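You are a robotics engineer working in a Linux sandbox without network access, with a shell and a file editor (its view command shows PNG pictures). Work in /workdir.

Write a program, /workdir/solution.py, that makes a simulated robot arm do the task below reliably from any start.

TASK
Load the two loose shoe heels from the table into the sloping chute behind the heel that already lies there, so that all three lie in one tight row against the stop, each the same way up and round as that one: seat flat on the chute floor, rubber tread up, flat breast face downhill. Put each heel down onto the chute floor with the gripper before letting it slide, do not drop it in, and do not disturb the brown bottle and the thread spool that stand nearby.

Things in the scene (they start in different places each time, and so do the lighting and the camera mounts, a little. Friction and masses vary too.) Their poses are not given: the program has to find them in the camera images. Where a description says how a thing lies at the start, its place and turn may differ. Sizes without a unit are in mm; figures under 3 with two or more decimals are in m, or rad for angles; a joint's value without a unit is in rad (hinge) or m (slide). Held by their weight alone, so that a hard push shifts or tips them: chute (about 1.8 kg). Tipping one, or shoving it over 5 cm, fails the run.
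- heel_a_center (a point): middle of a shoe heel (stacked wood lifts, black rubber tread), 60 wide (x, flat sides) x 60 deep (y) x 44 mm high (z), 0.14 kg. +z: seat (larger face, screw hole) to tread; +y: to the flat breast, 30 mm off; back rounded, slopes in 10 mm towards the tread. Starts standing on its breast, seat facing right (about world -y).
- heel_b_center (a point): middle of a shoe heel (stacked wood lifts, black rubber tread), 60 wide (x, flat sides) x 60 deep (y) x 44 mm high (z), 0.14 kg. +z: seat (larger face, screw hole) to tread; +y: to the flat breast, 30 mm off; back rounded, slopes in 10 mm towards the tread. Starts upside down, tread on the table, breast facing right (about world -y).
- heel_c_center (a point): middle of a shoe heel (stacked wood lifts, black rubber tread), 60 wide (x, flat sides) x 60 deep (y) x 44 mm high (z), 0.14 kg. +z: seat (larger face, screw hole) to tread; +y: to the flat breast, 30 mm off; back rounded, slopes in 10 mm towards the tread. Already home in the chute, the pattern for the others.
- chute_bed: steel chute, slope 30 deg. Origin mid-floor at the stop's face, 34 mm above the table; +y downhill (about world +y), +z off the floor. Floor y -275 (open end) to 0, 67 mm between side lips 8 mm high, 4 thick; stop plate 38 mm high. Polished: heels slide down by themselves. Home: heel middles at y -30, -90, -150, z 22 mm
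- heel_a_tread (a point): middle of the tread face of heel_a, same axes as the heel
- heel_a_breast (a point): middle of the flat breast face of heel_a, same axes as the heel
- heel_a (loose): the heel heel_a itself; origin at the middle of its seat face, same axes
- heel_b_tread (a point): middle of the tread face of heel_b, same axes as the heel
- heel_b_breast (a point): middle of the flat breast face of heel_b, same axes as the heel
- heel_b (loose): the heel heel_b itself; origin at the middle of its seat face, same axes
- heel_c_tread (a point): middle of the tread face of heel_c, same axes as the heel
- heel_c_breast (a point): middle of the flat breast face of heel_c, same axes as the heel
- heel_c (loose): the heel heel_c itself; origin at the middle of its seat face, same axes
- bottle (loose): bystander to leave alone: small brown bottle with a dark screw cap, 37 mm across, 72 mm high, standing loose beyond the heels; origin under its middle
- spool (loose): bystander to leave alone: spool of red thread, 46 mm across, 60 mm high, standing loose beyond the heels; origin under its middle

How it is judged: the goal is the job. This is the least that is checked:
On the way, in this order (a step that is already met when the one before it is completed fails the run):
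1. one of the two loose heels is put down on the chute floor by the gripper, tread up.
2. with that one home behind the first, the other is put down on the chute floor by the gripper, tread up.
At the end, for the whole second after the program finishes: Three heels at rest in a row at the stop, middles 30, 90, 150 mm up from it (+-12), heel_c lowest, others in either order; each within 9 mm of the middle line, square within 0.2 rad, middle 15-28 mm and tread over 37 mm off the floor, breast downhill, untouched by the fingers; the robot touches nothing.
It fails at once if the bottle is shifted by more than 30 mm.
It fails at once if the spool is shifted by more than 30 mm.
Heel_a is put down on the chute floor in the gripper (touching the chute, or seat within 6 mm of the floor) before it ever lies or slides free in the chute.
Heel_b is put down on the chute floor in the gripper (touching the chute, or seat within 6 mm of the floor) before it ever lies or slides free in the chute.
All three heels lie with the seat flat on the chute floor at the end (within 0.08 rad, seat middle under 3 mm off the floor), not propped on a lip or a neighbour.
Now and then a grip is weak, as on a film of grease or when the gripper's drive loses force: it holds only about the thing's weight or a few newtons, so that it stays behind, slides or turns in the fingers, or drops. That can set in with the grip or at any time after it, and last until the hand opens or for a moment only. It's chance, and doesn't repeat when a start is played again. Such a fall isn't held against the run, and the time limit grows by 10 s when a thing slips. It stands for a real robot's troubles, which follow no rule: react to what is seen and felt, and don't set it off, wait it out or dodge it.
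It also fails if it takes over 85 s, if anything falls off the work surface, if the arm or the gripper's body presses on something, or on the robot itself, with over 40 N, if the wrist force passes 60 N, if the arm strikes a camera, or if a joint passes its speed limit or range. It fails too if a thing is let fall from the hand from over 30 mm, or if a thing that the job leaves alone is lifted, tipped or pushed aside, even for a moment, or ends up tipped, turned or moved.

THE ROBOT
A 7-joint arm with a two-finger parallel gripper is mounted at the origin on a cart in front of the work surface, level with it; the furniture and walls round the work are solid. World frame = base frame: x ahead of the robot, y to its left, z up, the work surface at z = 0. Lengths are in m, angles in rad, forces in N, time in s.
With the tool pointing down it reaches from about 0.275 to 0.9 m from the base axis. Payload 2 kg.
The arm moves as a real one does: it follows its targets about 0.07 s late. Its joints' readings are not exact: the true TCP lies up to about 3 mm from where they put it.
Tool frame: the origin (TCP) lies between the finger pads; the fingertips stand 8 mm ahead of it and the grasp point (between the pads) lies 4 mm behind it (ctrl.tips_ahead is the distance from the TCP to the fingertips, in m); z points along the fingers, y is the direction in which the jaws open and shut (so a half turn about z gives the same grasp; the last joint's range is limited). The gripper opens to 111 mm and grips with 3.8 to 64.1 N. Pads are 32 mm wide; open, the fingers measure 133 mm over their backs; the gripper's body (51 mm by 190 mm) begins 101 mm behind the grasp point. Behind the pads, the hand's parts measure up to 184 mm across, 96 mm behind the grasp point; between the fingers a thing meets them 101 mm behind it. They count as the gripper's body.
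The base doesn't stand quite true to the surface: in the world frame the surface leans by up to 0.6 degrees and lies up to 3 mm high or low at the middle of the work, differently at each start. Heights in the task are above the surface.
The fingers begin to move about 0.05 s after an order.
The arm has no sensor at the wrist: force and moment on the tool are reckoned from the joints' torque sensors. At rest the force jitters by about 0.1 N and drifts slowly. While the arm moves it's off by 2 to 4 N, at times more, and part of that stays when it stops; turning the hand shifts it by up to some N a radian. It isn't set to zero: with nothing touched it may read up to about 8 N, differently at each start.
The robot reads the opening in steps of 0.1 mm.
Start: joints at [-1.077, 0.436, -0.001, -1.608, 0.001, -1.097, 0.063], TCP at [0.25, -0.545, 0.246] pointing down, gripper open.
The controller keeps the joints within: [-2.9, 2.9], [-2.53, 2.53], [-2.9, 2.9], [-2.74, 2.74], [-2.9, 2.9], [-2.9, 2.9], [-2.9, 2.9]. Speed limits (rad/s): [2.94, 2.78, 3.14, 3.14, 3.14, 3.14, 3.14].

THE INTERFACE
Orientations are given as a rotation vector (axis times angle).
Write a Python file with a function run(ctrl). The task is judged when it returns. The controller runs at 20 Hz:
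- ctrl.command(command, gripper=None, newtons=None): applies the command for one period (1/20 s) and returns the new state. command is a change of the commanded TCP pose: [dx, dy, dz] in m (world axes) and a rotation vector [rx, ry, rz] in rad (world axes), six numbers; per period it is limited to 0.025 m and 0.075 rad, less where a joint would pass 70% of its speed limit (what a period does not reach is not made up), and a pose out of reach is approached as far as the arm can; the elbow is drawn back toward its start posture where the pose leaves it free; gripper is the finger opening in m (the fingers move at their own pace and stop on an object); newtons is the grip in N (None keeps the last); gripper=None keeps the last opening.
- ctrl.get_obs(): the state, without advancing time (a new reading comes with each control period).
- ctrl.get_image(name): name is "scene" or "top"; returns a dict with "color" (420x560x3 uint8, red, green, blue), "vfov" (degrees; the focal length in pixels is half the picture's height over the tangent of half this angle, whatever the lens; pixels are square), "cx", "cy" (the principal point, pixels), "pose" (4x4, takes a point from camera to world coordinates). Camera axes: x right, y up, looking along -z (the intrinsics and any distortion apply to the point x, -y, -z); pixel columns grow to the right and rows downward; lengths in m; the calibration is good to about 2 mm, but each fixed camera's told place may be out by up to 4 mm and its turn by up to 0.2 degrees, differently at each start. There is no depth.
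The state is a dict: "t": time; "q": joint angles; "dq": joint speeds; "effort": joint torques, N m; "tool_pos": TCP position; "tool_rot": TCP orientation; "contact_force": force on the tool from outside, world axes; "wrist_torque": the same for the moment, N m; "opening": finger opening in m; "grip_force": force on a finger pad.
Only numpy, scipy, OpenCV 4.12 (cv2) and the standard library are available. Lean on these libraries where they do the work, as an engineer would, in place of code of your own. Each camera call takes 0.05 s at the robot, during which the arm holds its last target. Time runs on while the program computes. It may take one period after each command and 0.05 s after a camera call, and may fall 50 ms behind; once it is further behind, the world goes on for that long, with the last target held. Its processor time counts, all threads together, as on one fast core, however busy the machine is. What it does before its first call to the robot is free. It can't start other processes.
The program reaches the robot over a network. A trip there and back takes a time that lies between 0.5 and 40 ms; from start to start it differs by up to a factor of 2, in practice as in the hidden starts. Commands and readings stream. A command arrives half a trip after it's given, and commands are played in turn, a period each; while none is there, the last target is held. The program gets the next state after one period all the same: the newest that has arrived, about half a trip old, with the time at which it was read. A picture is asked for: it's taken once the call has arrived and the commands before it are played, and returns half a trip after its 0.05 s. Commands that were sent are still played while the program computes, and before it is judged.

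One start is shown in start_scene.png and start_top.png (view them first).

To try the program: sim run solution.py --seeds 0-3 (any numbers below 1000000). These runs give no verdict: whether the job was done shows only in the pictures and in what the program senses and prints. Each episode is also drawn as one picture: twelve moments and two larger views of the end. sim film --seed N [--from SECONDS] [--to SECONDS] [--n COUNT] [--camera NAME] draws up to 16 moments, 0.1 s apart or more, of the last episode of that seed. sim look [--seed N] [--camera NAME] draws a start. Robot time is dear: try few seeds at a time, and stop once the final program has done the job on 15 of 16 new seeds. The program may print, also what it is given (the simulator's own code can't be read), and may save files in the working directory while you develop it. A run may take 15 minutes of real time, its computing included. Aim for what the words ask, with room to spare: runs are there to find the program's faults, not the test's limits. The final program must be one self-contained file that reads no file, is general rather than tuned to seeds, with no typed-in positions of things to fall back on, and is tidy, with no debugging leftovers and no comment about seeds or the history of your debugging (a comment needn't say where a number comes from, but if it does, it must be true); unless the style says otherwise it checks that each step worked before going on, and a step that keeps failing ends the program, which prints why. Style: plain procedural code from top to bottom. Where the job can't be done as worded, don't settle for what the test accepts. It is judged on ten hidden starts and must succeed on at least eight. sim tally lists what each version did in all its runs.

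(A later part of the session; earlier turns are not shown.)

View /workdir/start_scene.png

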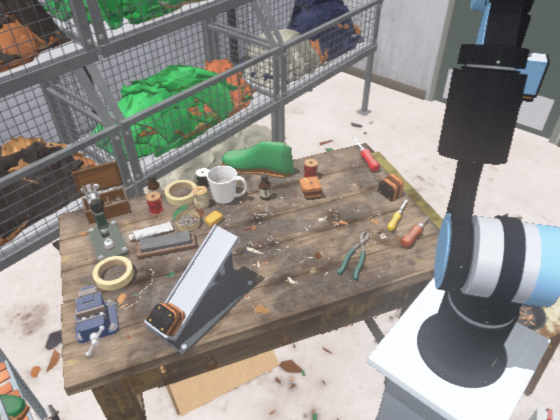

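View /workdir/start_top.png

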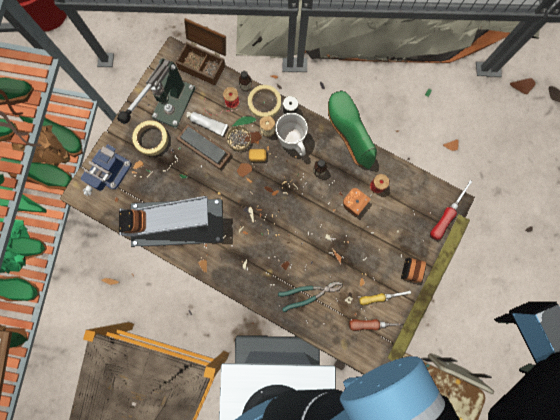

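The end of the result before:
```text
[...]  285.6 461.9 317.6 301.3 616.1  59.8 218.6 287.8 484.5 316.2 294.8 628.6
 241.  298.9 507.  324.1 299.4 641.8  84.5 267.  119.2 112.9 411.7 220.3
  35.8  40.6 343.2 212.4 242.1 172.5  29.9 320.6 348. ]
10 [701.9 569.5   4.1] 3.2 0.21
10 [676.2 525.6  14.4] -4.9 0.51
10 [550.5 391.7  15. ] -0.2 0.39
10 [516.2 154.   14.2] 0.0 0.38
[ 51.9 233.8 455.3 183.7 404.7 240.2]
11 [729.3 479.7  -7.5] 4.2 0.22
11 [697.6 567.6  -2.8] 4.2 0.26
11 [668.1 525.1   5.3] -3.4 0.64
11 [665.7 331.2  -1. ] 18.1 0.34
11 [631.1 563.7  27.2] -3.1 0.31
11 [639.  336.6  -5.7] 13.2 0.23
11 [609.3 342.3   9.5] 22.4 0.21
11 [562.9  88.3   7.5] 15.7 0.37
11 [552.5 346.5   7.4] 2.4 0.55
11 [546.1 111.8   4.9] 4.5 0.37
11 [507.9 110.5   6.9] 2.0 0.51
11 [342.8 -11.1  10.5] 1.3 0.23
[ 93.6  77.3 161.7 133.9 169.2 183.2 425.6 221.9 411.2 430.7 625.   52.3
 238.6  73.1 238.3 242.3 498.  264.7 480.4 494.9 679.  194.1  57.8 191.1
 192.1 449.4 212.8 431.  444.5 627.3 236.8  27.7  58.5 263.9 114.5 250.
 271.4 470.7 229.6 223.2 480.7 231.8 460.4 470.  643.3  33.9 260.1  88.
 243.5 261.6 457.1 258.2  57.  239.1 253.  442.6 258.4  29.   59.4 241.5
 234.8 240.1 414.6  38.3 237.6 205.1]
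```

```bash
cd /workdir; cat > vis.py <<'E'
import cv2
import numpy as np
from scipy.spatial.transform import Rotation

cv2.setNumThreads(1)
X, Y, Z = np.eye(3)
SLOPE = np.radians(30)

def turn(v):
    return cv2.Rodrigues(np.asarray(v, float))[0]
def pose_of(rot, pos):
    pose = np.eye(4)
    pose[:3, :3], pose[:3, 3] = rot, pos
    return pose
def apply(pose, points):
    return np.asarray(points) @ pose[:3, :3].T + pose[:3, 3]
def shifted(pose, offset):
    return pose_of(pose[:3, :3], pose[:3, 3] + offset)
def turned(pose, rotvec):
    return pose_of(turn(rotvec) @ pose[:3, :3], pose[:3, 3])
def grid(*axes):
    return np.stack(np.meshgrid(*axes, indexing="ij"), -1)
def block(xs, ys, zs):
    return grid(xs, ys, zs).reshape(-1, 3)
def prism(outline, z0, z1):
    return np.array([[x, y, z] for z in (z0, z1) for x, y in outline])
def disc(radius, x=0.0, y=0.0):
    return [(x + radius * np.cos(a), y + radius * np.sin(a)) for a in np.arange(10) * np.pi / 5]

def heel_outline(back, r=0.016,w=.03):
    arc = [(w - r + r * np.cos(a), back + r - r * np.sin(a)) for a in np.linspace(0, np.pi / 2, 4)]
    return [(w, 0.03)] + arc + [(-x, y) for x, y in arc[::-1]] + [(-w, 0.03)]
def make_heel(g):
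    zs=[-.022,g[0],g[1],g[2],.022]; backs=[-.03,g[3],g[4],g[5]]
    global LIFTS,SEAT,LZ
    LZ=zs
    LIFTS=[(prism(heel_outline(backs[i],g[6],g[7+i]),zs[i],zs[i+1]),c) for i,c in enumerate((0,1,0,2))]
    SEAT=(LIFTS[0][0][:10],3)
GH=np.array([-.009,.003,.016,-.0267,-.0233,-.02,.016,.03,.03,.03,.03]); make_heel(GH)

def heel_parts(eye):
    order=sorted(range(4),key=lambda i:-max(LZ[i]-eye[2],eye[2]-LZ[i+1]))
    return [LIFTS[i] for i in order]+([SEAT] if eye[2]<-.022 else [])

# chute: frame on table under the reference; 
BED = pose_of(turn(-SLOPE*X),[0,0,.034])
def make_chute(g):
    global CH
    b=lambda *a: apply(BED,block(*a))
    L=(-.275,0)
    CH=[(block((-g[0],g[0]),(g[1],g[2]),(0,g[3])),0)]
    CH+=[(prism(disc(g[4],x,y),g[3],g[5]),2) for x in (-g[6],g[6]) for y in (g[7],g[8])]
    CH+=[(b((-.0375,.0375),L,(-g[9],.008)),3),(b((-.0335,.0335),L,[0]),1),(b((-.0375,-.0335),L,(-g[9],.008)),3),(b((.0335,.0375),L,[.008]),1),(b((-.0375,-.0335),L,[.008]),1)]
GC=np.array([.066,-.256,.008,.006,.006,.009,.055,-.245,-.005,.004]); make_chute(GC)
def chute_parts(eye): return CH

def project(view, points):
    p = (points - view["eye"]) @ view["rot"]
    return view["centre"] + view["focal"] * p[..., :2] / p[..., 2:]

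def triangulate(views, pixels):
    a, b = np.zeros((3, 3)), np.zeros(3)
    for view, uv in zip(views, pixels):
        ray = view["rot"] @ np.append((uv - view["centre"]) / view["focal"], 1)
        across = np.eye(3) - np.outer(ray, ray) / (ray @ ray)
        a, b = a + across, b + across @ view["eye"]
    return np.linalg.solve(a, b)

def sample(view, image, points):
    uv = project(view, points).astype(np.float32)
    return cv2.remap(image, uv, None, cv2.INTER_LINEAR)

def make_view(picture):
    color=picture["color"].astype(np.float32)
    view=dict(eye=picture["pose"][:3,3],rot=picture["pose"][:3,:3]*[1,-1,-1],centre=np.array([picture["cx"],picture["cy"]]),
              focal=color.shape[0]/2/np.tan(np.radians(picture["vfov"])/2))
    black=np.percentile(color[::4,::4],.5)
    color=np.maximum(color-black,0)
    bench=np.median(sample(view,color,grid(np.arange(.4,.7,.005),np.arange(-.35,.05,.005),[0])[:,:,0]).reshape(-1,3),0)
    view["color"]=(color/bench).astype(np.float32)
    return view

def step(x,at,width):
    return np.clip((x-at)/width+.5,0,1)

def evidence(view):
    c=view['color'];L=np.log(c+.06)
    red,yellow=L[...,0]-L[...,1],L[...,1]-L[...,2]
    wood=step(red+.5*yellow,.3,.16)*step(red,.13,.1)*step(yellow-.15*red,-.03,.12)
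    lum=L[...,0]
    mean=cv2.blur(lum*wood,(9,9))/(cv2.blur(wood,(9,9))+1e-3)
    band=.5*wood*np.clip((lum-mean)/.25,-1,1)
    black=step(-c[...,0],-.5,.25)*step(-red-.5*yellow,0,.2)
    w=2*wood-1
    view['wood']=wood;view['red']=red;view['yellow']=yellow
    view['heel']=np.dstack([w+band,w-band,1.5*black-.8-.4*wood,w+.25*wood-np.abs(band)*.5]).astype(np.float32)

ONE=[tuple(255*int(i==k) for i in range(4)) for k in range(4)]
def paint(view,window,things,fine=4):
    """things: (parts function, pose, pixel shift)"""
    corner,size=window
    canvas=np.zeros((size[1]*fine,size[0]*fine,4),np.uint8)
    for parts,pose,shift in sorted(things,key=lambda t:-np.linalg.norm(t[1][:3,3]-view['eye'])):
        pieces=parts((view['eye']-pose[:3,3])@pose[:3,:3])
        uv=project(view,apply(pose,np.concatenate([p for p,_ in pieces])))+shift-corner
        uv=np.rint(((uv+.5)*fine-.5)*16).astype(np.int32)
        i=0
        for p,k in pieces:
            cv2.fillConvexPoly(canvas,cv2.convexHull(uv[i:i+len(p)]),ONE[k],cv2.LINE_8,4); i+=len(p)
    cover=cv2.resize(canvas,tuple(size),interpolation=cv2.INTER_AREA).astype(np.float32)/255
    return cv2.GaussianBlur(cover,(3,3),.55)

def window_round(view,points,margin):
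    uv=project(view,points)
    corner=np.floor(uv.min(0)-margin).astype(int)
    return corner,np.ceil(uv.max(0)+margin).astype(int)-corner
def crop(image,window):
    corner,size=window
    return cv2.warpAffine(image,np.c_[np.eye(2),-corner],tuple(size),flags=cv2.INTER_NEAREST)
def unhidden(view,window,blinds):
    corner,size=window
    mask=np.ones(size[::-1],np.float32)
    for p in blinds:
        cv2.fillConvexPoly(mask,cv2.convexHull(np.rint(project(view,p)-corner).astype(np.int32)),0)
    return cv2.erode(mask,np.ones((3,3)))

def local_colours(image,cover,mask):
    share=np.dstack([cover,1-cover.sum(2)])
    cols=[]
    for k in range(5):
        w=share[...,k]**4*mask+1e-7
        cols.append(cv2.GaussianBlur(image*w[...,None],(11,11),2.5)/cv2.GaussianBlur(w,(11,11),2.5)[...,None])
    return np.stack(cols[:4],2)-cols[4][:,:,None],cols[4]
def mix(cover,contrast):
    return np.einsum('hwk,hwkc->hwc',cover,contrast)

def align(views,parts,pose,axes,pivot,shifts=None,blinds=((),()),rounds=8,dbg=None):
    """Turn about axes and slide in each picture."""
    n=len(axes)
    shifts=np.zeros((2,2)) if shifts is None else np.array(shifts,float)
    extent=np.concatenate([p for p,_ in parts(Z)])
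    reach=np.linalg.norm(apply(pose,extent)-pivot,axis=1).max()
    da=.0012/reach
    windows=[window_round(v,apply(pose,extent),7) for v in views]
    windows=[(c+np.rint(s).astype(int),z) for (c,z),s in zip(windows,shifts)]
    images=[crop(v['color'],w) for v,w in zip(views,windows)]
    masks=[unhidden(v,w,b) for v,w,b in zip(views,windows,blinds)]
    about=lambda r:pose_of(turn(r),pivot-turn(r)@pivot)
    for it in range(rounds):
        H=np.eye(n+4)*1e-2;g=np.zeros(n+4);err=0;keep=[]
        for i,(v,w,im,m) in enumerate(zip(views,windows,images,masks)):
            cover=paint(v,w,[(parts,pose,shifts[i])])
            contrast,ground=local_colours(im,cover,m)
            res=im-ground-mix(cover,contrast)
            e=(res**2).sum(2)
            wt=np.sqrt(m/(1+e/.1))[...,None]
            err+=(m*np.log1p(e/.1)).sum()
            d=[(paint(v,w,[(parts,about(a*da)@pose,shifts[i])])-paint(v,w,[(parts,about(-a*da)@pose,shifts[i])]))/2 for a in axes]
            d+=[-cv2.Sobel(cover,-1,1,0,ksize=1)/2,-cv2.Sobel(cover,-1,0,1,ksize=1)/2]
            J=np.array([(mix(c,contrast)*wt).ravel() for c in d])
            k=list(range(n))+[n+2*i,n+2*i+1]
            H[np.ix_(k,k)]+=J@J.T;g[k]+=J@(res*wt).ravel()
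            keep.append((w,im,cover,contrast,ground,res,wt))
        x=np.clip(np.linalg.solve(H,g),-2,2)
        if n: pose=about(x[:n]@np.array(axes)*da)@pose
        shifts=shifts+x[n:].reshape(2,2)
        if np.abs(x).max()<.04: break
    if dbg is not None: dbg.update(keep=keep,err=err,it=it)
    return pose,shifts
def placed(views,pose,pivot,shifts):
    return shifted(pose,triangulate(views,[project(v,pivot)+s for v,s in zip(views,shifts)])-pivot)

def show(dbg,f=5):
    rows=[]
    for w,im,cover,contrast,ground,res,wt in dbg['keep']:
        r=np.hstack([im,im-res,(res*1.5+1)*(wt>0)])
        rows.append(cv2.resize(np.clip(r[...,::-1]*110,0,255).astype(np.uint8),None,fx=f,fy=f,interpolation=cv2.INTER_NEAREST))
    return rows
def tile(ims,n,name):
    h=max(i.shape[0] for i in ims);w=max(i.shape[1] for i in ims)
    ims=[np.pad(i,((0,h-i.shape[0]),(0,w-i.shape[1]),(0,0))) for i in ims]; ims+=[ims[0]*0]*(-len(ims)%n)
    cv2.imwrite(name,np.vstack([np.hstack(ims[r:r+n]) for r in range(0,len(ims),n)]))

RESTS=[turn(a*X) for a in (0,np.pi,-np.pi/2,np.pi/2+.25)]+[turn(a*Y) for a in (np.pi/2,-np.pi/2)]
def search(views,point,rots,span=5,blinds=((),())):
    total=0;best=[]
    for v,b in zip(views,blinds):
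        c=np.rint(project(v,point)).astype(int)
        r=int(.05*v['focal']/np.linalg.norm(point-v['eye']))+1
        win=(c-r,np.array([2*r,2*r]));big=(c-r-span,win[1]+2*span)
        T=np.array([paint(v,win,[(heel_parts,pose_of(R,point),0)],1).ravel() for R in rots])
        E=crop(v['heel'],big)*unhidden(v,big,b)[...,None]
        P=np.lib.stride_tricks.sliding_window_view(E,(2*r,2*r,4)).reshape((2*span+1)**2,-1)
        S=T@P.T;k=S.argmax(1)
        total=total+S.max(1)/(r*r);best.append(np.c_[k%(2*span+1),k//(2*span+1)]-span)
    return total,np.stack(best,1)
def agreement(views,pose,shifts,blinds=((),())):
    out=[]
    for v,s,b in zip(views,shifts,blinds):
        w=window_round(v,apply(pose,block(*[(-.03,.03)]*3)),8)
        cover=paint(v,w,[(heel_parts,pose,s)])*unhidden(v,w,b)[...,None]
        out.append(((cover*crop(v['heel'],w)).sum(),cover.sum()))
    return np.array(out)
E
cat > t1.py <<'E'
import pickle,time,vis
from vis import *
def views_of(i):
    o,ds=pickle.load(open(f'data/d{i}.pkl','rb'));vs=[make_view(ds[0][n]) for n in('top','scene')]
    for v in vs: evidence(v)
    return vs
def find_chute(vs):
    cells=grid(np.arange(.25,.85,.005),np.arange(-.2,.7,.005),[0])[:,:,0]
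    best=(-1,)
    steel=[cv2.blur(step(-v['red']-.5*v['yellow'],.1,.1)*step(v['color'][...,2],1.3,.5),(3,3)) for v in vs]
    ys=np.linspace(-.265,-.075,6)
    inside=apply(BED,block((-.025,0,.025),ys,[0])); outside=apply(BED,np.r_[block((-.05,.05),ys,[0]),block(np.linspace(-.03,.03,6),[-.29],[0])])
    for yaw in np.radians(np.arange(-30,31,4)):
        pts=np.r_[inside,outside]@turn(yaw*Z).T
        c=cells[::2,::2].reshape(-1,1,3)
        s=sum(sample(v,m,c+pts) for v,m in zip(vs,steel)); s=s[:,:len(inside)].mean(1)-s[:,len(inside):].mean(1)
        if s.max()>best[0]: best=(s.max(),pose_of(turn(yaw*Z),c[s.argmax(),0]))
    return best
if __name__=='__main__':
  out=[];ims=[];him=[]
  for i in range(12):
    t=time.time();vs=views_of(i);t1=time.time()
    s,ch=find_chute(vs);t2=time.time()
    piv=apply(ch@BED,[0,-.13,0]);bl=[apply(ch@BED,block((-.04,.04),(-.063,.006),(0,.046)))]
    d={};ch2,sh=align(vs,chute_parts,ch,[Z],piv,blinds=(bl,bl),rounds=20,dbg=d);t3=time.time()
    print(i,round(s,2),ch[:2,3],sh.round(1).ravel(),d['it'],round(d['err']),np.round([t1-t,t2-t1,t3-t2],2))
    if i in(0,4,8,11): ims+=show(d,3)
    rec={'chute':(ch2,piv,sh,bl),'heels':[]}
    cells=grid(np.arange(.25,.72,.005),np.arange(-.55,.05,.005),[.03])[:,:,0]
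    m=np.minimum(*[sample(v,cv2.blur(v['wood'],(15,15)),cells) for v in vs])
    pk=np.argwhere((m==cv2.dilate(m,np.ones((11,11))))&(m>.3))
    rots=[turn(a*Z)@r for r in RESTS for a in np.arange(24)*np.pi/12]
    for a,b in pk:
        t=time.time();p=cells[a,b];sc,shs=search(vs,p,rots);t1=time.time()
        o=np.argsort(-sc)[:5];res=[]
        for k in o:
            d={};P,s=align(vs,heel_parts,pose_of(rots[k],p),[Z],p,shs[k],dbg=d);A=agreement(vs,P,s)
            res.append((A[:,0].sum(),k,P,s,d,A))
        print('   ',p.round(2),m[a,b].round(2),[(int(r[1]//24),int(r[1]%24),round(float(sc[r[1]]),2),int(r[0]),int(r[4]['err'])) for r in res],np.round([t1-t,time.time()-t1],2))
        r=max(res,key=lambda r:r[0]);q=r[5][:,0]/r[5][:,1];print('        ',q.round(2),(placed(vs,r[2],p,r[3])[:3,3]*1e3).round(1))
        if q.min()>.5:
            rec['heels'].append((r[2],p,r[3]))
            if i<4: him+=show(r[4],4)
    out.append(rec)
  pickle.dump(out,open('data/fit.pkl','wb'));tile(ims,1,'pics/z.png');tile(him,2,'pics/z2.png')
E
OMP_NUM_THREADS=1 python3 t1.py
```

```text
0 1.69 [0.56 0.33] [ 0.3 -0.5  3.1  0.2] 15 4531 [0.05 0.27 0.19]
    [ 0.26 -0.21  0.03] 0.3 [(4, 13, -1.23, -378, 999), (5, 0, -1.24, -447, 915), (4, 12, -1.26, -442, 915), (2, 7, -1.27, -393, 1030), (5, 13, -1.27, -397, 1096)] [0.04 0.11]
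         [-0.43 -0.42] [ 257.3 -242.2    1.7]
    [ 0.44 -0.28  0.03] 0.83 [(2, 22, 2.01, 630, 666), (4, 4, 1.95, 599, 770), (5, 16, 1.91, 587, 820), (3, 10, 1.77, 499, 912), (4, 3, 1.69, 603, 752)] [0.03 0.09]
         [0.85 0.53] [ 450.5 -275.1   24. ]
    [ 0.49 -0.16  0.03] 0.89 [(1, 0, 2.41, 779, 819), (1, 23, 2.37, 781, 866), (1, 1, 2.3, 776, 877), (1, 5, 2.29, 699, 985), (1, 6, 2.28, 691, 923)] [0.03 0.1 ]
         [0.83 0.74] [ 495.8 -168.9   16.2]
1 1.77 [0.56 0.37] [ 1.1  0.7  1.1 -0.5] 6 5816 [0.24 0.24 0.08]
    [ 0.26 -0.21  0.03] 0.34 [(4, 1, -1.24, -373, 1190), (2, 19, -1.27, -401, 1202), (5, 13, -1.28, -403, 1081), (4, 13, -1.29, -397, 1094), (5, 0, -1.29, -469, 982)] [0.03 0.11]
         [-0.43 -0.39] [ 270.1 -231.7   17.9]
    [ 0.46 -0.11  0.03] 0.93 [(1, 22, 2.61, 875, 1071), (1, 4, 2.57, 813, 1153), (1, 3, 2.56, 806, 1134), (1, 21, 2.56, 874, 1068), (1, 10, 2.48, 819, 1161)] [0.03 0.12]
         [0.91 0.81] [ 457.4 -109.8   24.1]
    [ 0.48 -0.31  0.03] 0.8 [(3, 11, 2.21, 590, 923), (2, 23, 2.13, 682, 762), (4, 5, 1.94, 621, 889), (2, 22, 1.88, 682, 778), (3, 10, 1.86, 568, 985)] [0.03 0.09]
         [0.8  0.64] [ 479.1 -296.3   32.3]
2 1.67 [0.59 0.25] [-4.8  1.9 -1.2  2.5] 19 7070 [0.09 0.23 0.22]
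    [ 0.46 -0.29  0.03] 0.85 [(1, 0, 2.4, 743, 695), (1, 23, 2.4, 743, 738), (1, 5, 2.31, 668, 922), (1, 6, 2.24, 652, 864), (1, 17, 2.23, 679, 838)] [0.04 0.12]
         [0.76 0.78] [ 459.4 -304.     5.1]
    [ 0.53 -0.11  0.03] 0.85 [(2, 23, 2.05, 664, 882), (5, 17, 2.03, 637, 1017), (2, 22, 1.97, 663, 944), (4, 5, 1.96, 634, 978), (4, 4, 1.93, 639, 1046)] [0.03 0.1 ]
         [0.87 0.69] [ 541.1 -109.1   17.3]
3 1.93 [0.57 0.36] [ 2.5 -0.4  0.4 -1.2] 7 5414 [0.24 0.23 0.09]
    [ 0.26 -0.21  0.03] 0.35 [(5, 0, -1.18, -356, 1076), (5, 13, -1.18, -403, 1257), (4, 13, -1.18, -372, 1183), (4, 1, -1.2, -402, 1257), (2, 19, -1.21, -398, 1262)] [0.03 0.11]
         [-0.39 -0.38] [ 261.8 -244.6    0.7]
    [ 0.49 -0.03  0.03] 0.9 [(1, 23, 2.29, 785, 706), (1, 5, 2.24, 720, 786), (1, 22, 2.23, 784, 742), (1, 4, 2.2, 719, 827), (1, 10, 2.16, 710, 825)] [0.03 0.11]
         [0.81 0.73] [493.5 -34.9  18.2]
    [ 0.54 -0.34  0.03] 0.8 [(2, 21, 2.08, 610, 630), (5, 15, 2.05, 593, 684), (4, 3, 2.04, 604, 641), (4, 2, 1.69, 605, 622), (2, 20, 1.68, 609, 608)] [0.03 0.08]
         [0.82 0.72] [ 538.  -337.4   27.9]
4 1.89 [0.62 0.35] [ 1.1  3.6  3.1 -0.2] 18 4753 [0.06 0.23 0.2 ]
    [ 0.26 -0.21  0.03] 0.37 [(5, 13, -1.24, -393, 1032), (2, 19, -1.24, -413, 1112), (4, 1, -1.24, -399, 1061), (5, 0, -1.26, -472, 928), (4, 13, -1.26, -399, 1041)] [0.03 0.1 ]
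         [-0.44 -0.42] [ 265.6 -231.4   14.5]
    [ 0.43 -0.4   0.03] 0.61 [(1, 22, 0.5, 184, 825), (1, 21, 0.46, 184, 820), (1, 4, 0.42, 123, 954), (1, 3, 0.4, 123, 944), (1, 23, 0.33, 185, 776)] [0.03 0.1 ]
         [0.31 0.05] [ 436.5 -396.9   33.8]
    [ 0.56 -0.09  0.03] 0.77 [(2, 23, 1.62, 521, 625), (4, 5, 1.53, 491, 744), (5, 17, 1.49, 489, 768), (4, 4, 1.28, 497, 809), (2, 22, 1.27, 521, 687)] [0.03 0.09]
         [0.81 0.43] [557.9 -83.3  38.1]
5 1.88 [0.57 0.33] [ 1.9 -0.2  0.2 -2.2] 7 4179 [0.05 0.23 0.09]
    [ 0.27 -0.21  0.03] 0.33 [(5, 0, -1.3, -449, 751), (4, 13, -1.31, -366, 803), (4, 12, -1.33, -436, 777), (5, 1, -1.33, -397, 769), (2, 7, -1.34, -403, 795)] [0.03 0.1 ]
         [-0.45 -0.39] [ 261.8 -234.2    4. ]
    [ 0.52 -0.32  0.03] 0.73 [(1, 0, 1.4, 426, 852), (1, 23, 1.36, 425, 887), (1, 5, 1.36, 383, 1068), (1, 6, 1.33, 382, 1032), (1, 1, 1.3, 423, 916)] [0.03 0.09]
         [0.5  0.42] [ 528.9 -319.4   21.8]
    [ 0.53 -0.23  0.03] 0.82 [(2, 22, 1.98, 593, 822), (4, 4, 1.91, 570, 888), (5, 16, 1.83, 558, 879), (2, 21, 1.57, 593, 788), (4, 3, 1.57, 573, 865)] [0.03 0.08]
         [0.84 0.59] [ 522.  -216.9   32.7]
6 1.89 [0.57 0.42] [ 0.6  0.6  0.3 -1.6] 6 4736 [0.04 0.22 0.08]
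    [ 0.26 -0.22  0.03] 0.34 [(5, 13, -1.4, -398, 929), (4, 1, -1.4, -368, 1039), (2, 19, -1.42, -390, 983), (4, 13, -1.44, -394, 912), (2, 7, -1.44, -405, 887)] [0.03 0.11]
         [-0.43 -0.42] [ 274.2 -237.5   23. ]
    [ 0.47 -0.04  0.03] 0.65 [(1, 0, 0.86, 316, 683), (1, 6, 0.82, 233, 733), (1, 1, 0.77, 317, 693), (1, 18, 0.74, 254, 746), (1, 5, 0.73, 240, 774)] [0.03 0.1 ]
         [0.52 0.15] [480.7 -51.4  25.5]
    [ 0.48 -0.37  0.03] 0.64 [(3, 10, 1.18, 340, 865), (3, 11, 0.93, 336, 827), (2, 22, 0.89, 354, 727), (3, 9, 0.75, 321, 914), (4, 4, 0.75, 312, 833)] [0.03 0.11]
         [0.59 0.2 ] [ 476.4 -356.2   30.3]
7 1.9 [0.56 0.39] [ 0.6 -2.   0.7 -1.1] 8 5108 [0.07 0.23 0.1 ]
    [ 0.26 -0.21  0.03] 0.3 [(4, 12, -1.39, -470, 884), (4, 1, -1.4, -446, 1037), (4, 13, -1.4, -418, 904), (5, 13, -1.41, -442, 1003), (2, 19, -1.44, -450, 1040)] [0.03 0.1 ]
         [-0.45 -0.44] [ 259.2 -233.4    3. ]
    [ 0.48 -0.31  0.03] 0.72 [(1, 23, 1.32, 418, 754), (1, 5, 1.3, 382, 899), (1, 0, 1.3, 417, 726), (1, 4, 1.28, 378, 911), (1, 22, 1.27, 417, 758)] [0.03 0.1 ]
         [0.69 0.16] [ 482.5 -312.4   12.6]
    [ 0.52 -0.12  0.03] 0.82 [(2, 21, 1.67, 535, 729), (4, 3, 1.66, 529, 735), (5, 15, 1.61, 519, 748), (4, 15, 1.43, 451, 893), (2, 9, 1.37, 413, 918)] [0.03 0.1 ]
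         [0.84 0.52] [ 520.6 -114.9   23.9]
8 1.96 [0.55 0.44] [ 2.3  1.3  1.7 -1.9] 11 6010 [0.05 0.24 0.14]
    [ 0.26 -0.25  0.03] 0.31 [(5, 1, -1.19, -319, 778), (2, 7, -1.19, -317, 818), (5, 0, -1.2, -353, 723), (2, 6, -1.21, -332, 767), (4, 13, -1.23, -325, 832)] [0.03 0.1 ]
         [-0.43 -0.31] [ 263.6 -248.    16.6]
    [ 0.26 -0.21  0.03] 0.36 [(4, 12, -1.08, -393, 725), (4, 13, -1.08, -320, 789), (5, 0, -1.09, -393, 705), (4, 1, -1.1, -339, 865), (5, 1, -1.11, -317, 804)] [0.03 0.1 ]
         [-0.41 -0.32] [ 258.5 -223.5   37.7]
    [ 0.47 -0.13  0.03] 0.63 [(1, 4, 1.25, 321, 940), (1, 5, 1.2, 320, 919), (1, 10, 1.09, 333, 911), (1, 22, 1.07, 415, 816), (1, 16, 1.06, 361, 815)] [0.03 0.11]
         [0.13 0.68] [ 486.2 -123.2   27.5]
    [ 0.5  -0.34  0.03] 0.8 [(2, 22, 1.42, 430, 692), (3, 10, 1.4, 352, 988), (4, 4, 1.38, 396, 823), (5, 16, 1.32, 389, 831), (4, 16, 1.22, 308, 899)] [0.03 0.09]
         [0.6  0.38] [ 497.3 -329.4   37.1]
9 1.78 [0.52 0.32] [-2.4 -0.8  2.  -1.2] 13 4639 [0.04 0.23 0.15]
    [ 0.26 -0.21  0.03] 0.34 [(5, 13, -1.32, -385, 1171), (4, 1, -1.34, -384, 1105), (2, 19, -1.36, -379, 1127), (4, 13, -1.36, -400, 1024), (5, 0, -1.37, -480, 931)] [0.03 0.11]
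         [-0.42 -0.42] [ 272.9 -236.3   15.3]
    [ 0.44 -0.26  0.03] 0.82 [(2, 22, 2.28, 694, 771), (4, 4, 2.19, 667, 857), (5, 16, 2.14, 658, 865), (2, 21, 1.95, 695, 723), (4, 3, 1.91, 664, 851)] [0.03 0.1 ]
         [0.86 0.71] [ 451.6 -260.4   23.9]
    [ 0.49 -0.14  0.03] 0.79 [(1, 23, 1.99, 592, 871), (1, 0, 1.87, 594, 827), (1, 5, 1.83, 529, 954), (1, 17, 1.83, 543, 889), (1, 6, 1.77, 534, 909)] [0.03 0.1 ]
         [0.63 0.59] [ 495.9 -142.    14.5]
10 1.75 [0.61 0.39] [0.2 2.4 2.6 0.5] 13 4223 [0.08 0.4  0.16]
    [ 0.27 -0.21  0.03] 0.31 [(4, 1, -1.3, -429, 913), (4, 13, -1.31, -379, 828), (4, 12, -1.32, -372, 781), (5, 12, -1.32, -389, 834), (2, 18, -1.33, -383, 844)] [0.03 0.11]
         [-0.48 -0.38] [ 258.4 -236.3    0.5]
    [ 0.48 -0.12  0.03] 0.79 [(1, 22, 1.9, 620, 874), (1, 4, 1.9, 540, 1007), (1, 3, 1.81, 540, 1000), (1, 21, 1.8, 621, 874), (1, 16, 1.77, 568, 883)] [0.03 0.1 ]
         [0.67 0.61] [ 477.6 -120.8   23.5]
    [ 0.56 -0.28  0.03] 0.73 [(3, 11, 1.44, 406, 795), (2, 23, 1.36, 482, 645), (3, 10, 1.32, 413, 803), (4, 5, 1.26, 443, 753), (2, 22, 1.26, 482, 622)] [0.03 0.11]
         [0.81 0.33] [ 555.5 -266.9   31.9]
11 1.86 [0.61 0.34] [-0.3  1.8  0.5  2. ] 19 5995 [0.06 0.24 0.22]
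    [ 0.26 -0.21  0.03] 0.38 [(4, 1, -1.16, -350, 1290), (4, 13, -1.18, -346, 1150), (5, 13, -1.18, -356, 1291), (2, 19, -1.19, -352, 1283), (2, 7, -1.19, -355, 1109)] [0.04 0.13]
         [-0.37 -0.38] [ 256.  -234.7    7.6]
    [ 0.47 -0.35  0.03] 0.87 [(4, 2, 2.27, 667, 758), (2, 20, 2.23, 679, 716), (5, 14, 2.17, 665, 783), (4, 14, 2.17, 608, 934), (4, 3, 2.12, 667, 785)] [0.03 0.09]
         [0.86 0.81] [ 473.5 -344.2   28.7]
    [ 0.54 -0.14  0.03] 0.92 [(1, 3, 2.42, 756, 1080), (1, 20, 2.39, 792, 1022), (1, 21, 2.38, 790, 984), (1, 2, 2.36, 756, 1118), (1, 9, 2.31, 741, 1081)] [0.03 0.1 ]
         [0.84 0.82] [ 540.9 -139.6   20.4]
```

```bash
cd /workdir; sed -i 's/if q.min()>.5:/if q.min()>0:/' t1.py; OMP_NUM_THREADS=1 python3 t1.py >/dev/null; cat > t2.py <<'E'
from t1 import *
fit=pickle.load(open('data/fit.pkl','rb'))
for i in range(12):
    vs=views_of(i)
    for j,v in enumerate(vs):
        s=''
        for k in range(4):
            D=[]
            for P,p,sh in fit[i]['heels']:
                w=window_round(v,apply(P,block(*[(-.03,.03)]*3)),8);c=paint(v,w,[(heel_parts,P,sh[j])])
                D.append(crop(np.dstack([v['red'],v['yellow'],v['color'][...,0]]),w)[c[...,k]>.9])
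            D=np.concatenate(D)
            if len(D): s+=' | '+' '.join('%.2f:%.2f'%tuple(np.percentile(D[:,m],[10,90])) for m in range(3))
        D=sample(v,np.dstack([v['red'],v['yellow'],v['color'][...,0]]),grid(np.arange(.4,.7,.005),np.arange(-.35,.05,.005),[0])[:,:,0]).reshape(-1,3)
        print(i,j,s,' T',' '.join('%.2f:%.2f'%tuple(np.percentile(D[:,m],[10,90])) for m in range(3)))
E
python3 t2.py
```

View /workdir/pics/z.png

View /workdir/pics/z2.png

```text
0 0  | 0.26:0.32 0.28:0.34 1.36:1.85 | 0.34:0.44 0.23:0.37 0.57:0.84 | -0.27:0.07 -0.29:0.14 0.06:0.29 | 0.19:0.29 0.19:0.34 1.69:1.96  T -0.04:0.08 -0.06:0.09 0.74:1.28
0 1  | 0.26:0.31 0.26:0.34 0.77:1.63 | 0.28:0.34 0.20:0.33 0.45:0.86 | -0.02:0.10 -0.07:0.14 0.23:0.41 | 0.18:0.28 0.19:0.32 1.58:1.74  T -0.04:0.21 -0.08:0.13 0.75:1.34
1 0  | 0.30:0.36 0.25:0.33 0.93:1.76 | 0.31:0.42 0.11:0.35 0.39:0.72 | -0.22:0.10 -0.29:0.32 0.04:0.28 | 0.24:0.34 0.17:0.33 1.59:1.91  T -0.04:0.08 -0.06:0.07 0.66:1.30
1 1  | 0.29:0.34 0.27:0.36 0.74:1.57 | 0.30:0.40 0.21:0.38 0.38:0.72 | -0.20:0.10 -0.24:0.16 0.08:0.30 | 0.23:0.31 0.19:0.32 1.51:1.70  T -0.03:0.19 -0.05:0.10 0.65:1.23
2 0  | 0.24:0.29 0.30:0.36 1.28:1.82 | 0.35:0.46 0.17:0.28 0.66:0.99 | -0.20:0.06 -0.34:-0.04 0.16:0.29 | 0.16:0.26 0.22:0.35 1.67:2.01  T -0.04:0.09 -0.06:0.09 0.57:1.33
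2 1  | 0.25:0.29 0.31:0.41 0.79:1.64 | 0.35:0.48 0.23:0.44 0.42:0.98 | -0.15:0.10 -0.26:0.14 0.11:0.37 | 0.18:0.26 0.19:0.35 1.56:1.79  T -0.12:0.22 -0.18:0.14 0.59:1.54
3 0  | 0.25:0.31 0.28:0.38 0.53:1.55 | 0.34:0.44 0.16:0.31 0.34:1.01 | -0.46:-0.07 -0.30:-0.03 0.06:0.25 | 0.20:0.28 0.21:0.35 1.53:1.85  T -0.03:0.08 -0.06:0.08 0.71:1.29
3 1  | 0.24:0.29 0.29:0.41 0.59:1.42 | 0.30:0.41 0.17:0.34 0.41:0.99 | -0.17:0.04 -0.16:0.10 0.11:0.37 | 0.19:0.27 0.16:0.33 1.40:1.64  T -0.03:0.18 -0.06:0.08 0.69:1.24
4 0  | 0.21:0.29 0.26:0.34 0.80:1.82 | 0.35:0.43 0.16:0.27 0.36:1.00 | -0.22:0.13 -0.27:0.01 0.13:0.26 | 0.07:0.25 0.23:0.31 1.72:1.83  T -0.03:0.06 -0.05:0.07 0.68:1.26
4 1  | 0.20:0.27 0.23:0.31 0.72:1.61 | 0.23:0.35 0.12:0.24 0.44:0.97 | -0.05:0.11 -0.08:0.11 0.20:0.33 | 0.09:0.19 0.20:0.30 1.60:1.69  T -0.03:0.05 -0.05:0.06 0.74:1.23
5 0  | 0.23:0.30 0.30:0.35 0.62:1.75 | 0.30:0.40 0.16:0.31 0.38:0.84 | -0.19:0.06 -0.32:-0.01 0.07:0.27 | 0.09:0.27 0.22:0.35 1.52:1.76  T -0.03:0.08 -0.05:0.08 0.65:1.25
5 1  | 0.18:0.30 0.26:0.37 0.46:1.47 | 0.28:0.38 0.21:0.46 0.26:0.84 | -0.14:0.16 -0.21:0.17 0.04:0.33 | 0.09:0.21 0.23:0.34 1.40:1.50  T -0.04:0.11 -0.05:0.08 0.64:1.24
6 0  | 0.21:0.26 0.27:0.34 1.26:2.03 | 0.23:0.37 0.16:0.29 0.65:0.92 | -0.10:0.11 -0.16:0.17 0.21:0.38 | 0.07:0.23 0.22:0.34 1.93:2.08  T -0.03:0.07 -0.04:0.09 0.70:1.26
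6 1  | 0.17:0.24 0.24:0.31 0.82:1.70 | 0.21:0.28 0.16:0.24 0.52:0.93 | -0.01:0.09 -0.07:0.06 0.27:0.40 | 0.09:0.18 0.21:0.33 1.65:1.73  T -0.03:0.11 -0.04:0.07 0.73:1.22
7 0  | 0.26:0.33 0.27:0.35 0.78:1.70 | 0.35:0.46 0.16:0.30 0.52:0.96 | -0.26:-0.01 -0.32:-0.02 0.16:0.27 | 0.14:0.30 0.23:0.34 1.56:1.91  T -0.04:0.07 -0.06:0.07 0.69:1.26
7 1  | 0.20:0.27 0.18:0.31 0.55:1.45 | 0.21:0.34 0.12:0.26 0.39:0.95 | -0.03:0.07 -0.06:0.11 0.21:0.40 | 0.13:0.24 0.19:0.31 1.45:1.58  T -0.03:0.10 -0.04:0.08 0.69:1.21
8 0  | 0.16:0.30 0.27:0.33 0.82:1.79 | 0.37:0.48 0.16:0.32 0.45:0.93 | -0.28:0.10 -0.32:0.31 0.00:0.27 | -0.01:0.24 0.18:0.32 1.63:1.77  T -0.03:0.06 -0.05:0.07 0.70:1.24
8 1  | 0.23:0.32 0.28:0.41 0.72:1.72 | 0.32:0.42 0.19:0.41 0.44:0.95 | 0.03:0.21 -0.06:0.23 0.19:0.35 | 0.12:0.27 0.21:0.35 1.55:1.76  T -0.03:0.11 -0.06:0.10 0.71:1.22
9 0  | 0.24:0.30 0.31:0.38 0.81:1.78 | 0.38:0.49 0.14:0.28 0.45:0.88 | -0.33:0.06 -0.28:0.03 0.06:0.27 | 0.10:0.26 0.21:0.36 1.72:1.87  T -0.03:0.08 -0.06:0.09 0.67:1.28
9 1  | 0.21:0.29 0.29:0.39 0.61:1.53 | 0.36:0.48 0.20:0.40 0.33:0.86 | -0.17:0.08 -0.26:0.09 0.08:0.29 | 0.12:0.21 0.25:0.36 1.51:1.60  T -0.04:0.21 -0.08:0.17 0.61:1.35
10 0  | 0.23:0.31 0.27:0.33 0.94:1.93 | 0.38:0.49 0.14:0.34 0.38:0.74 | -0.26:0.21 -0.21:0.13 0.09:0.26 | 0.14:0.27 0.19:0.32 1.75:2.00  T -0.04:0.09 -0.05:0.10 0.70:1.30
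10 1  | 0.20:0.28 0.25:0.31 0.96:1.68 | 0.25:0.33 0.14:0.26 0.52:0.83 | -0.00:0.09 -0.06:0.08 0.31:0.45 | 0.13:0.24 0.18:0.30 1.61:1.76  T -0.03:0.21 -0.05:0.14 0.72:1.24
11 0  | 0.25:0.31 0.31:0.41 0.62:1.96 | 0.35:0.45 0.22:0.37 0.30:0.89 | -0.27:0.06 -0.38:0.02 0.09:0.30 | 0.21:0.28 0.23:0.37 1.72:2.02  T -0.04:0.08 -0.06:0.09 0.55:1.30
11 1  | 0.24:0.29 0.32:0.42 0.95:1.82 | 0.32:0.44 0.25:0.45 0.49:0.95 | -0.12:0.12 -0.21:0.12 0.18:0.45 | 0.21:0.27 0.21:0.36 1.61:1.90  T -0.04:0.10 -0.06:0.08 0.64:1.27
```

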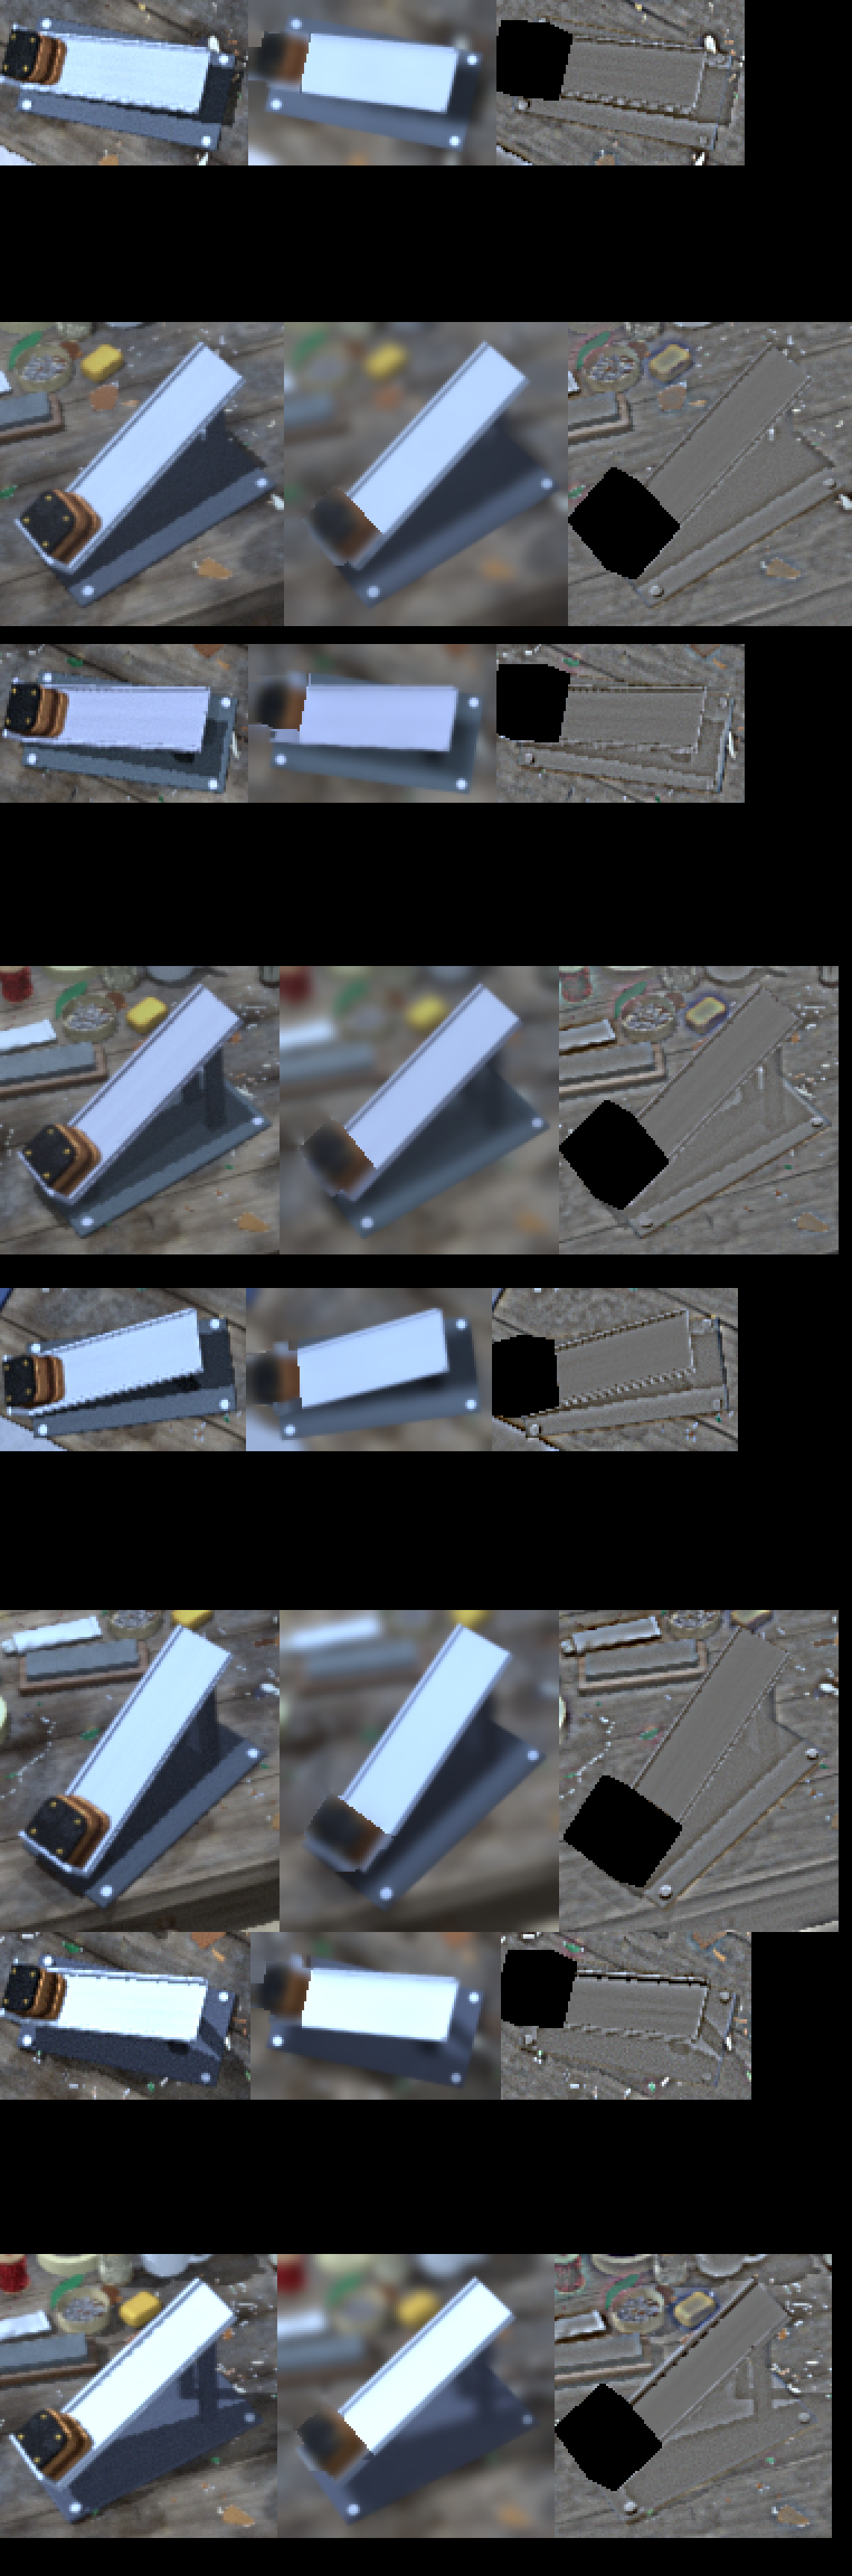

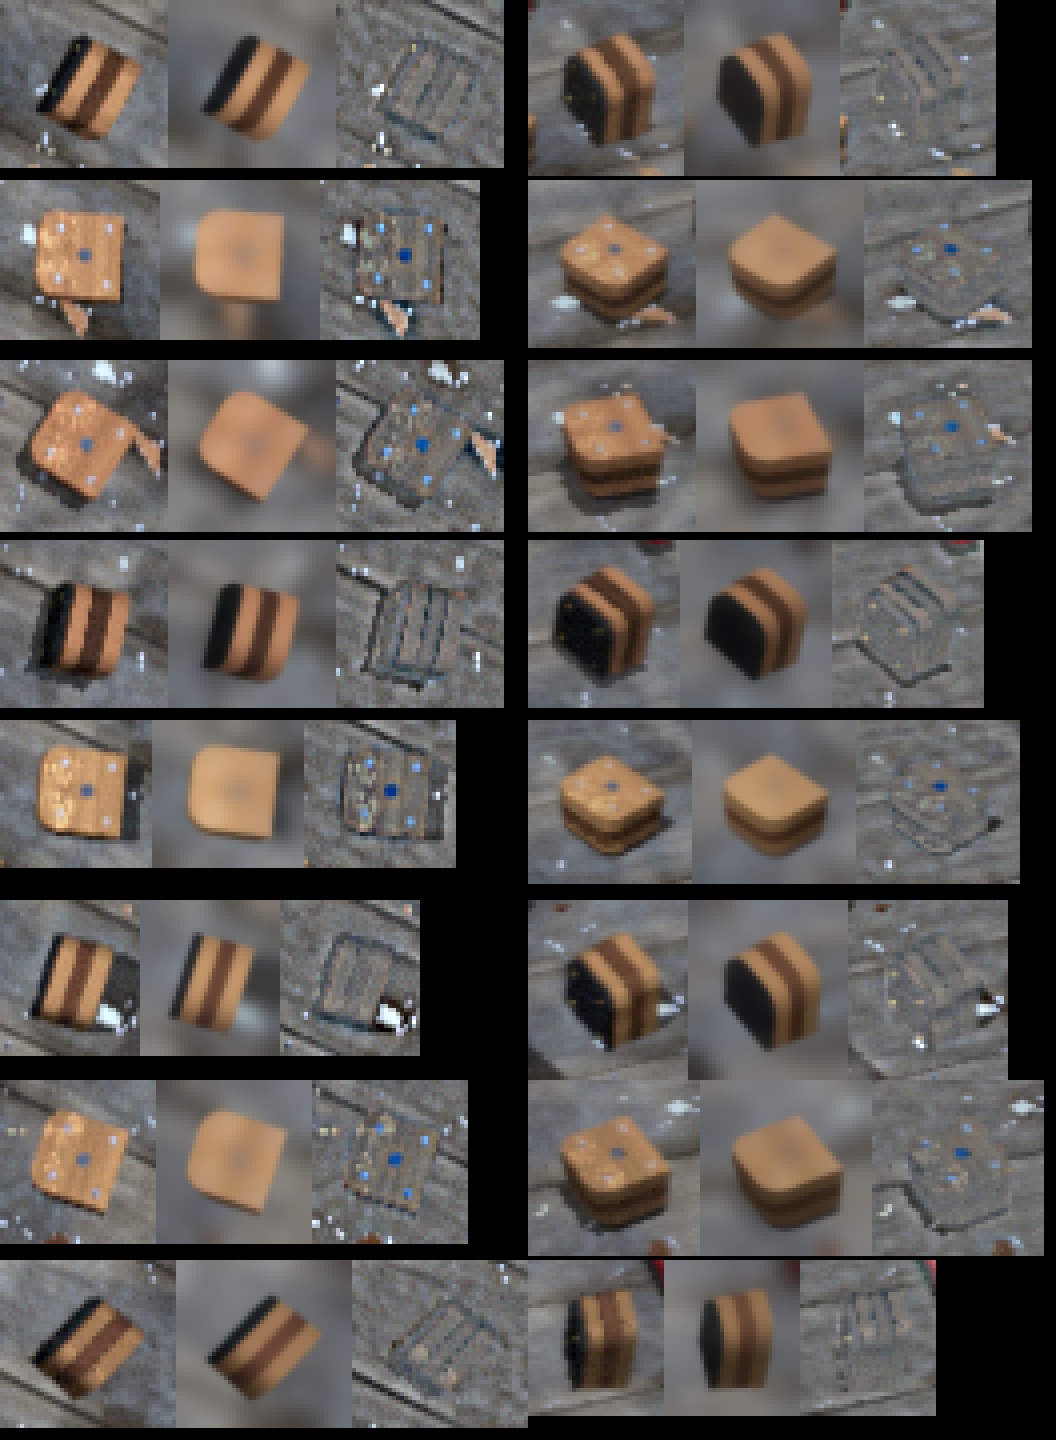

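```bash
cd /workdir; python3 - <<'E'
s=open('vis.py').read()
s=s.replace("wood=step(red+.5*yellow,.3,.16)*step(red,.13,.1)*step(yellow-.15*red,-.03,.12)","wood=step(red+yellow,.29,.16)*step(red,.04,.08)*step(yellow-.15*red,.03,.1)")
s=s.replace("step(-red-.5*yellow,0,.2)","step(-red-yellow,-.22,.2)")
open('vis.py','w').write(s)
E
OMP_NUM_THREADS=1 python3 t1.py | grep '^        ' | grep -v '\[-' | awk '{print $1,$2}' | tr '\n' ' '
cat > t3.py <<'E'
from t1 import *
fit=pickle.load(open('data/fit.pkl','rb'))
V=[views_of(i) for i in range(12)]
def geomstep(items,make,g,parts,h=.001):
    H=np.eye(len(g))*3;b=np.zeros(len(g))
    for vs,P,sh,d,piv in items:
        for j,(w,im,cover,contrast,ground,res,wt) in enumerate(d['keep']):
            J=[]
            for k in range(len(g)):
                e=np.eye(len(g))[k]*h
                make(g+e);a=paint(vs[j],w,[(parts,P,sh[j])]);make(g-e);c=paint(vs[j],w,[(parts,P,sh[j])]);J.append((mix((a-c)/2,contrast)*wt).ravel())
            J=np.array(J);H+=J@J.T;b+=J@(res*wt).ravel()
    g=g+h*np.clip(np.linalg.solve(H,b),-1,1);make(g);return g
g=GC.copy()
for it in range(10):
    items=[]
    for i in range(12):
        ch,piv,sh,bl=fit[i]['chute'];d={}
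        ch,sh=align(V[i],chute_parts,ch,[Z],piv,sh,(bl,bl),dbg=d);fit[i]['chute']=ch,piv,sh,bl;items.append((V[i],ch,sh,d,piv))
    g=geomstep(items,make_chute,g,chute_parts);print((g*1e3).round(1),round(sum(x[3]['err'] for x in items)))
g=GH.copy()
for it in range(6):
    items=[]
    for i in range(12):
        for P,p,sh in fit[i]['heels']:
            d={};P,sh=align(V[i],heel_parts,P,[Z],p,sh,dbg=d);items.append((V[i],P,sh,d,p))
        ch,piv,sh,bl=fit[i]['chute'];P=ch@BED@pose_of(np.eye(3),[0,-.03,.022]);d={}
        blc=[apply(ch@BED,block((-.0375,.0375),(0,.004),(0,.038)))]
        P,s2=align(V[i],heel_parts,P,[],P[:3,3],sh,((),blc),dbg=d);items.append((V[i],P,s2,d,P[:3,3]))
        if it==5:
            C=placed(V[i],ch,piv,sh)@BED;print(i,((np.linalg.inv(C)@placed(V[i],P,P[:3,3],s2))[:3,3]*1e3).round(1),(s2-sh).round(2).ravel())
    g=geomstep(items,make_heel,g,heel_parts);print((g*1e3).round(1),round(sum(x[3]['err'] for x in items)))
E
echo; OMP_NUM_THREADS=1 python3 t3.py
```

```text
[0.93 0.81] [0.94 0.87] [0.95 0.91] [0.89 0.81] [0.92 0.9 [0.92 0.81] [0.91 0.88] [0.89 0.87] [0.8 0.81] [0.91 0.8 [0.92 0.82] [0.83 0.81] [0.83 0.82] [0.92 0.86] [0.9 0.72] [0.92 0.84] [0.69 0.9 [0.86 0.68] [0.93 0.86] [0.91 0.88] [0.93 0.92] [0.94 0.79] [0.94 0.92] [0.91 0.96] 
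[  65.6 -256.8    8.     6.5    5.9    9.7   54.9 -245.    -4.8    4.1] 62294
[  65.2 -257.4    8.     6.9    5.9   10.4   54.8 -245.    -4.7    4.2] 61806
[  64.9 -257.7    8.     7.3    5.9   10.9   54.8 -245.    -4.7    4.2] 61571
[  64.7 -258.     8.     7.7    5.9   11.3   54.8 -245.    -4.7    4.1] 61078
[  64.5 -258.2    8.     8.1    5.9   11.6   54.8 -245.    -4.7    4.1] 60940
[  64.4 -258.3    7.9    8.4    5.9   11.8   54.8 -245.    -4.8    4.1] 60891
[  64.3 -258.4    7.9    8.7    5.9   12.    54.8 -245.1   -4.8    4.1] 60852
[  64.1 -258.4    7.8    8.9    5.9   12.2   54.8 -245.1   -4.8    4.1] 60844
[  64.  -258.4    7.7    9.2    5.9   12.3   54.8 -245.1   -4.9    4.1] 60796
[  64.  -258.4    7.6    9.5    5.9   12.4   54.8 -245.1   -4.9    4.1] 60707
[ -9.4   3.3  16.  -26.5 -23.3 -19.8  15.2  29.6  30.4  29.7  30.2] 35848
[ -9.6   3.4  15.9 -26.3 -23.3 -19.6  14.6  29.3  30.6  29.4  30.3] 35443
[ -9.7   3.4  15.9 -26.2 -23.3 -19.5  14.2  29.1  30.7  29.1  30.3] 35320
[ -9.8   3.4  15.9 -26.1 -23.2 -19.4  13.8  29.   30.7  28.8  30.4] 35236
[ -9.8   3.4  15.8 -26.  -23.2 -19.4  13.5  28.9  30.7  28.7  30.4] 35152
0 [ -0.1 -29.2  23.2] [-0.42  0.07 -0.55  0.06]
1 [ -1.7 -31.4  23.6] [ 0.02  0.48  0.49 -0.36]
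2 [ -3.7 -38.5  25.3] [ 0.01 -0.04  2.83 -0.71]
3 [ -0.2 -30.2  22.8] [-0.07  0.07  0.01 -0.33]
4 [  0.6 -29.3  21.1] [-0.01 -0.12 -0.39  0.28]
5 [  0.4 -30.5  22.3] [ 0.04 -0.15  0.03 -0.39]
6 [ -0.4 -29.6  22.8] [-0.33  0.2  -0.46  0.17]
7 [ -1.3 -30.2  24.4] [-0.51  0.48 -0.27 -0.18]
8 [  0.3 -30.2  22.6] [-0.23 -0.16 -0.14 -0.25]
9 [  1.9 -25.6  16.9] [-0.09  0.04 -1.11  1.93]
10 [ -0.2 -29.4  22.4] [-0.26  0.1  -0.54  0.25]
11 [ -0.2 -30.1  22.2] [ 0.16  0.19 -0.19 -0.01]
[ -9.8   3.4  15.8 -26.  -23.2 -19.4  13.3  28.9  30.7  28.6  30.4] 35131
```

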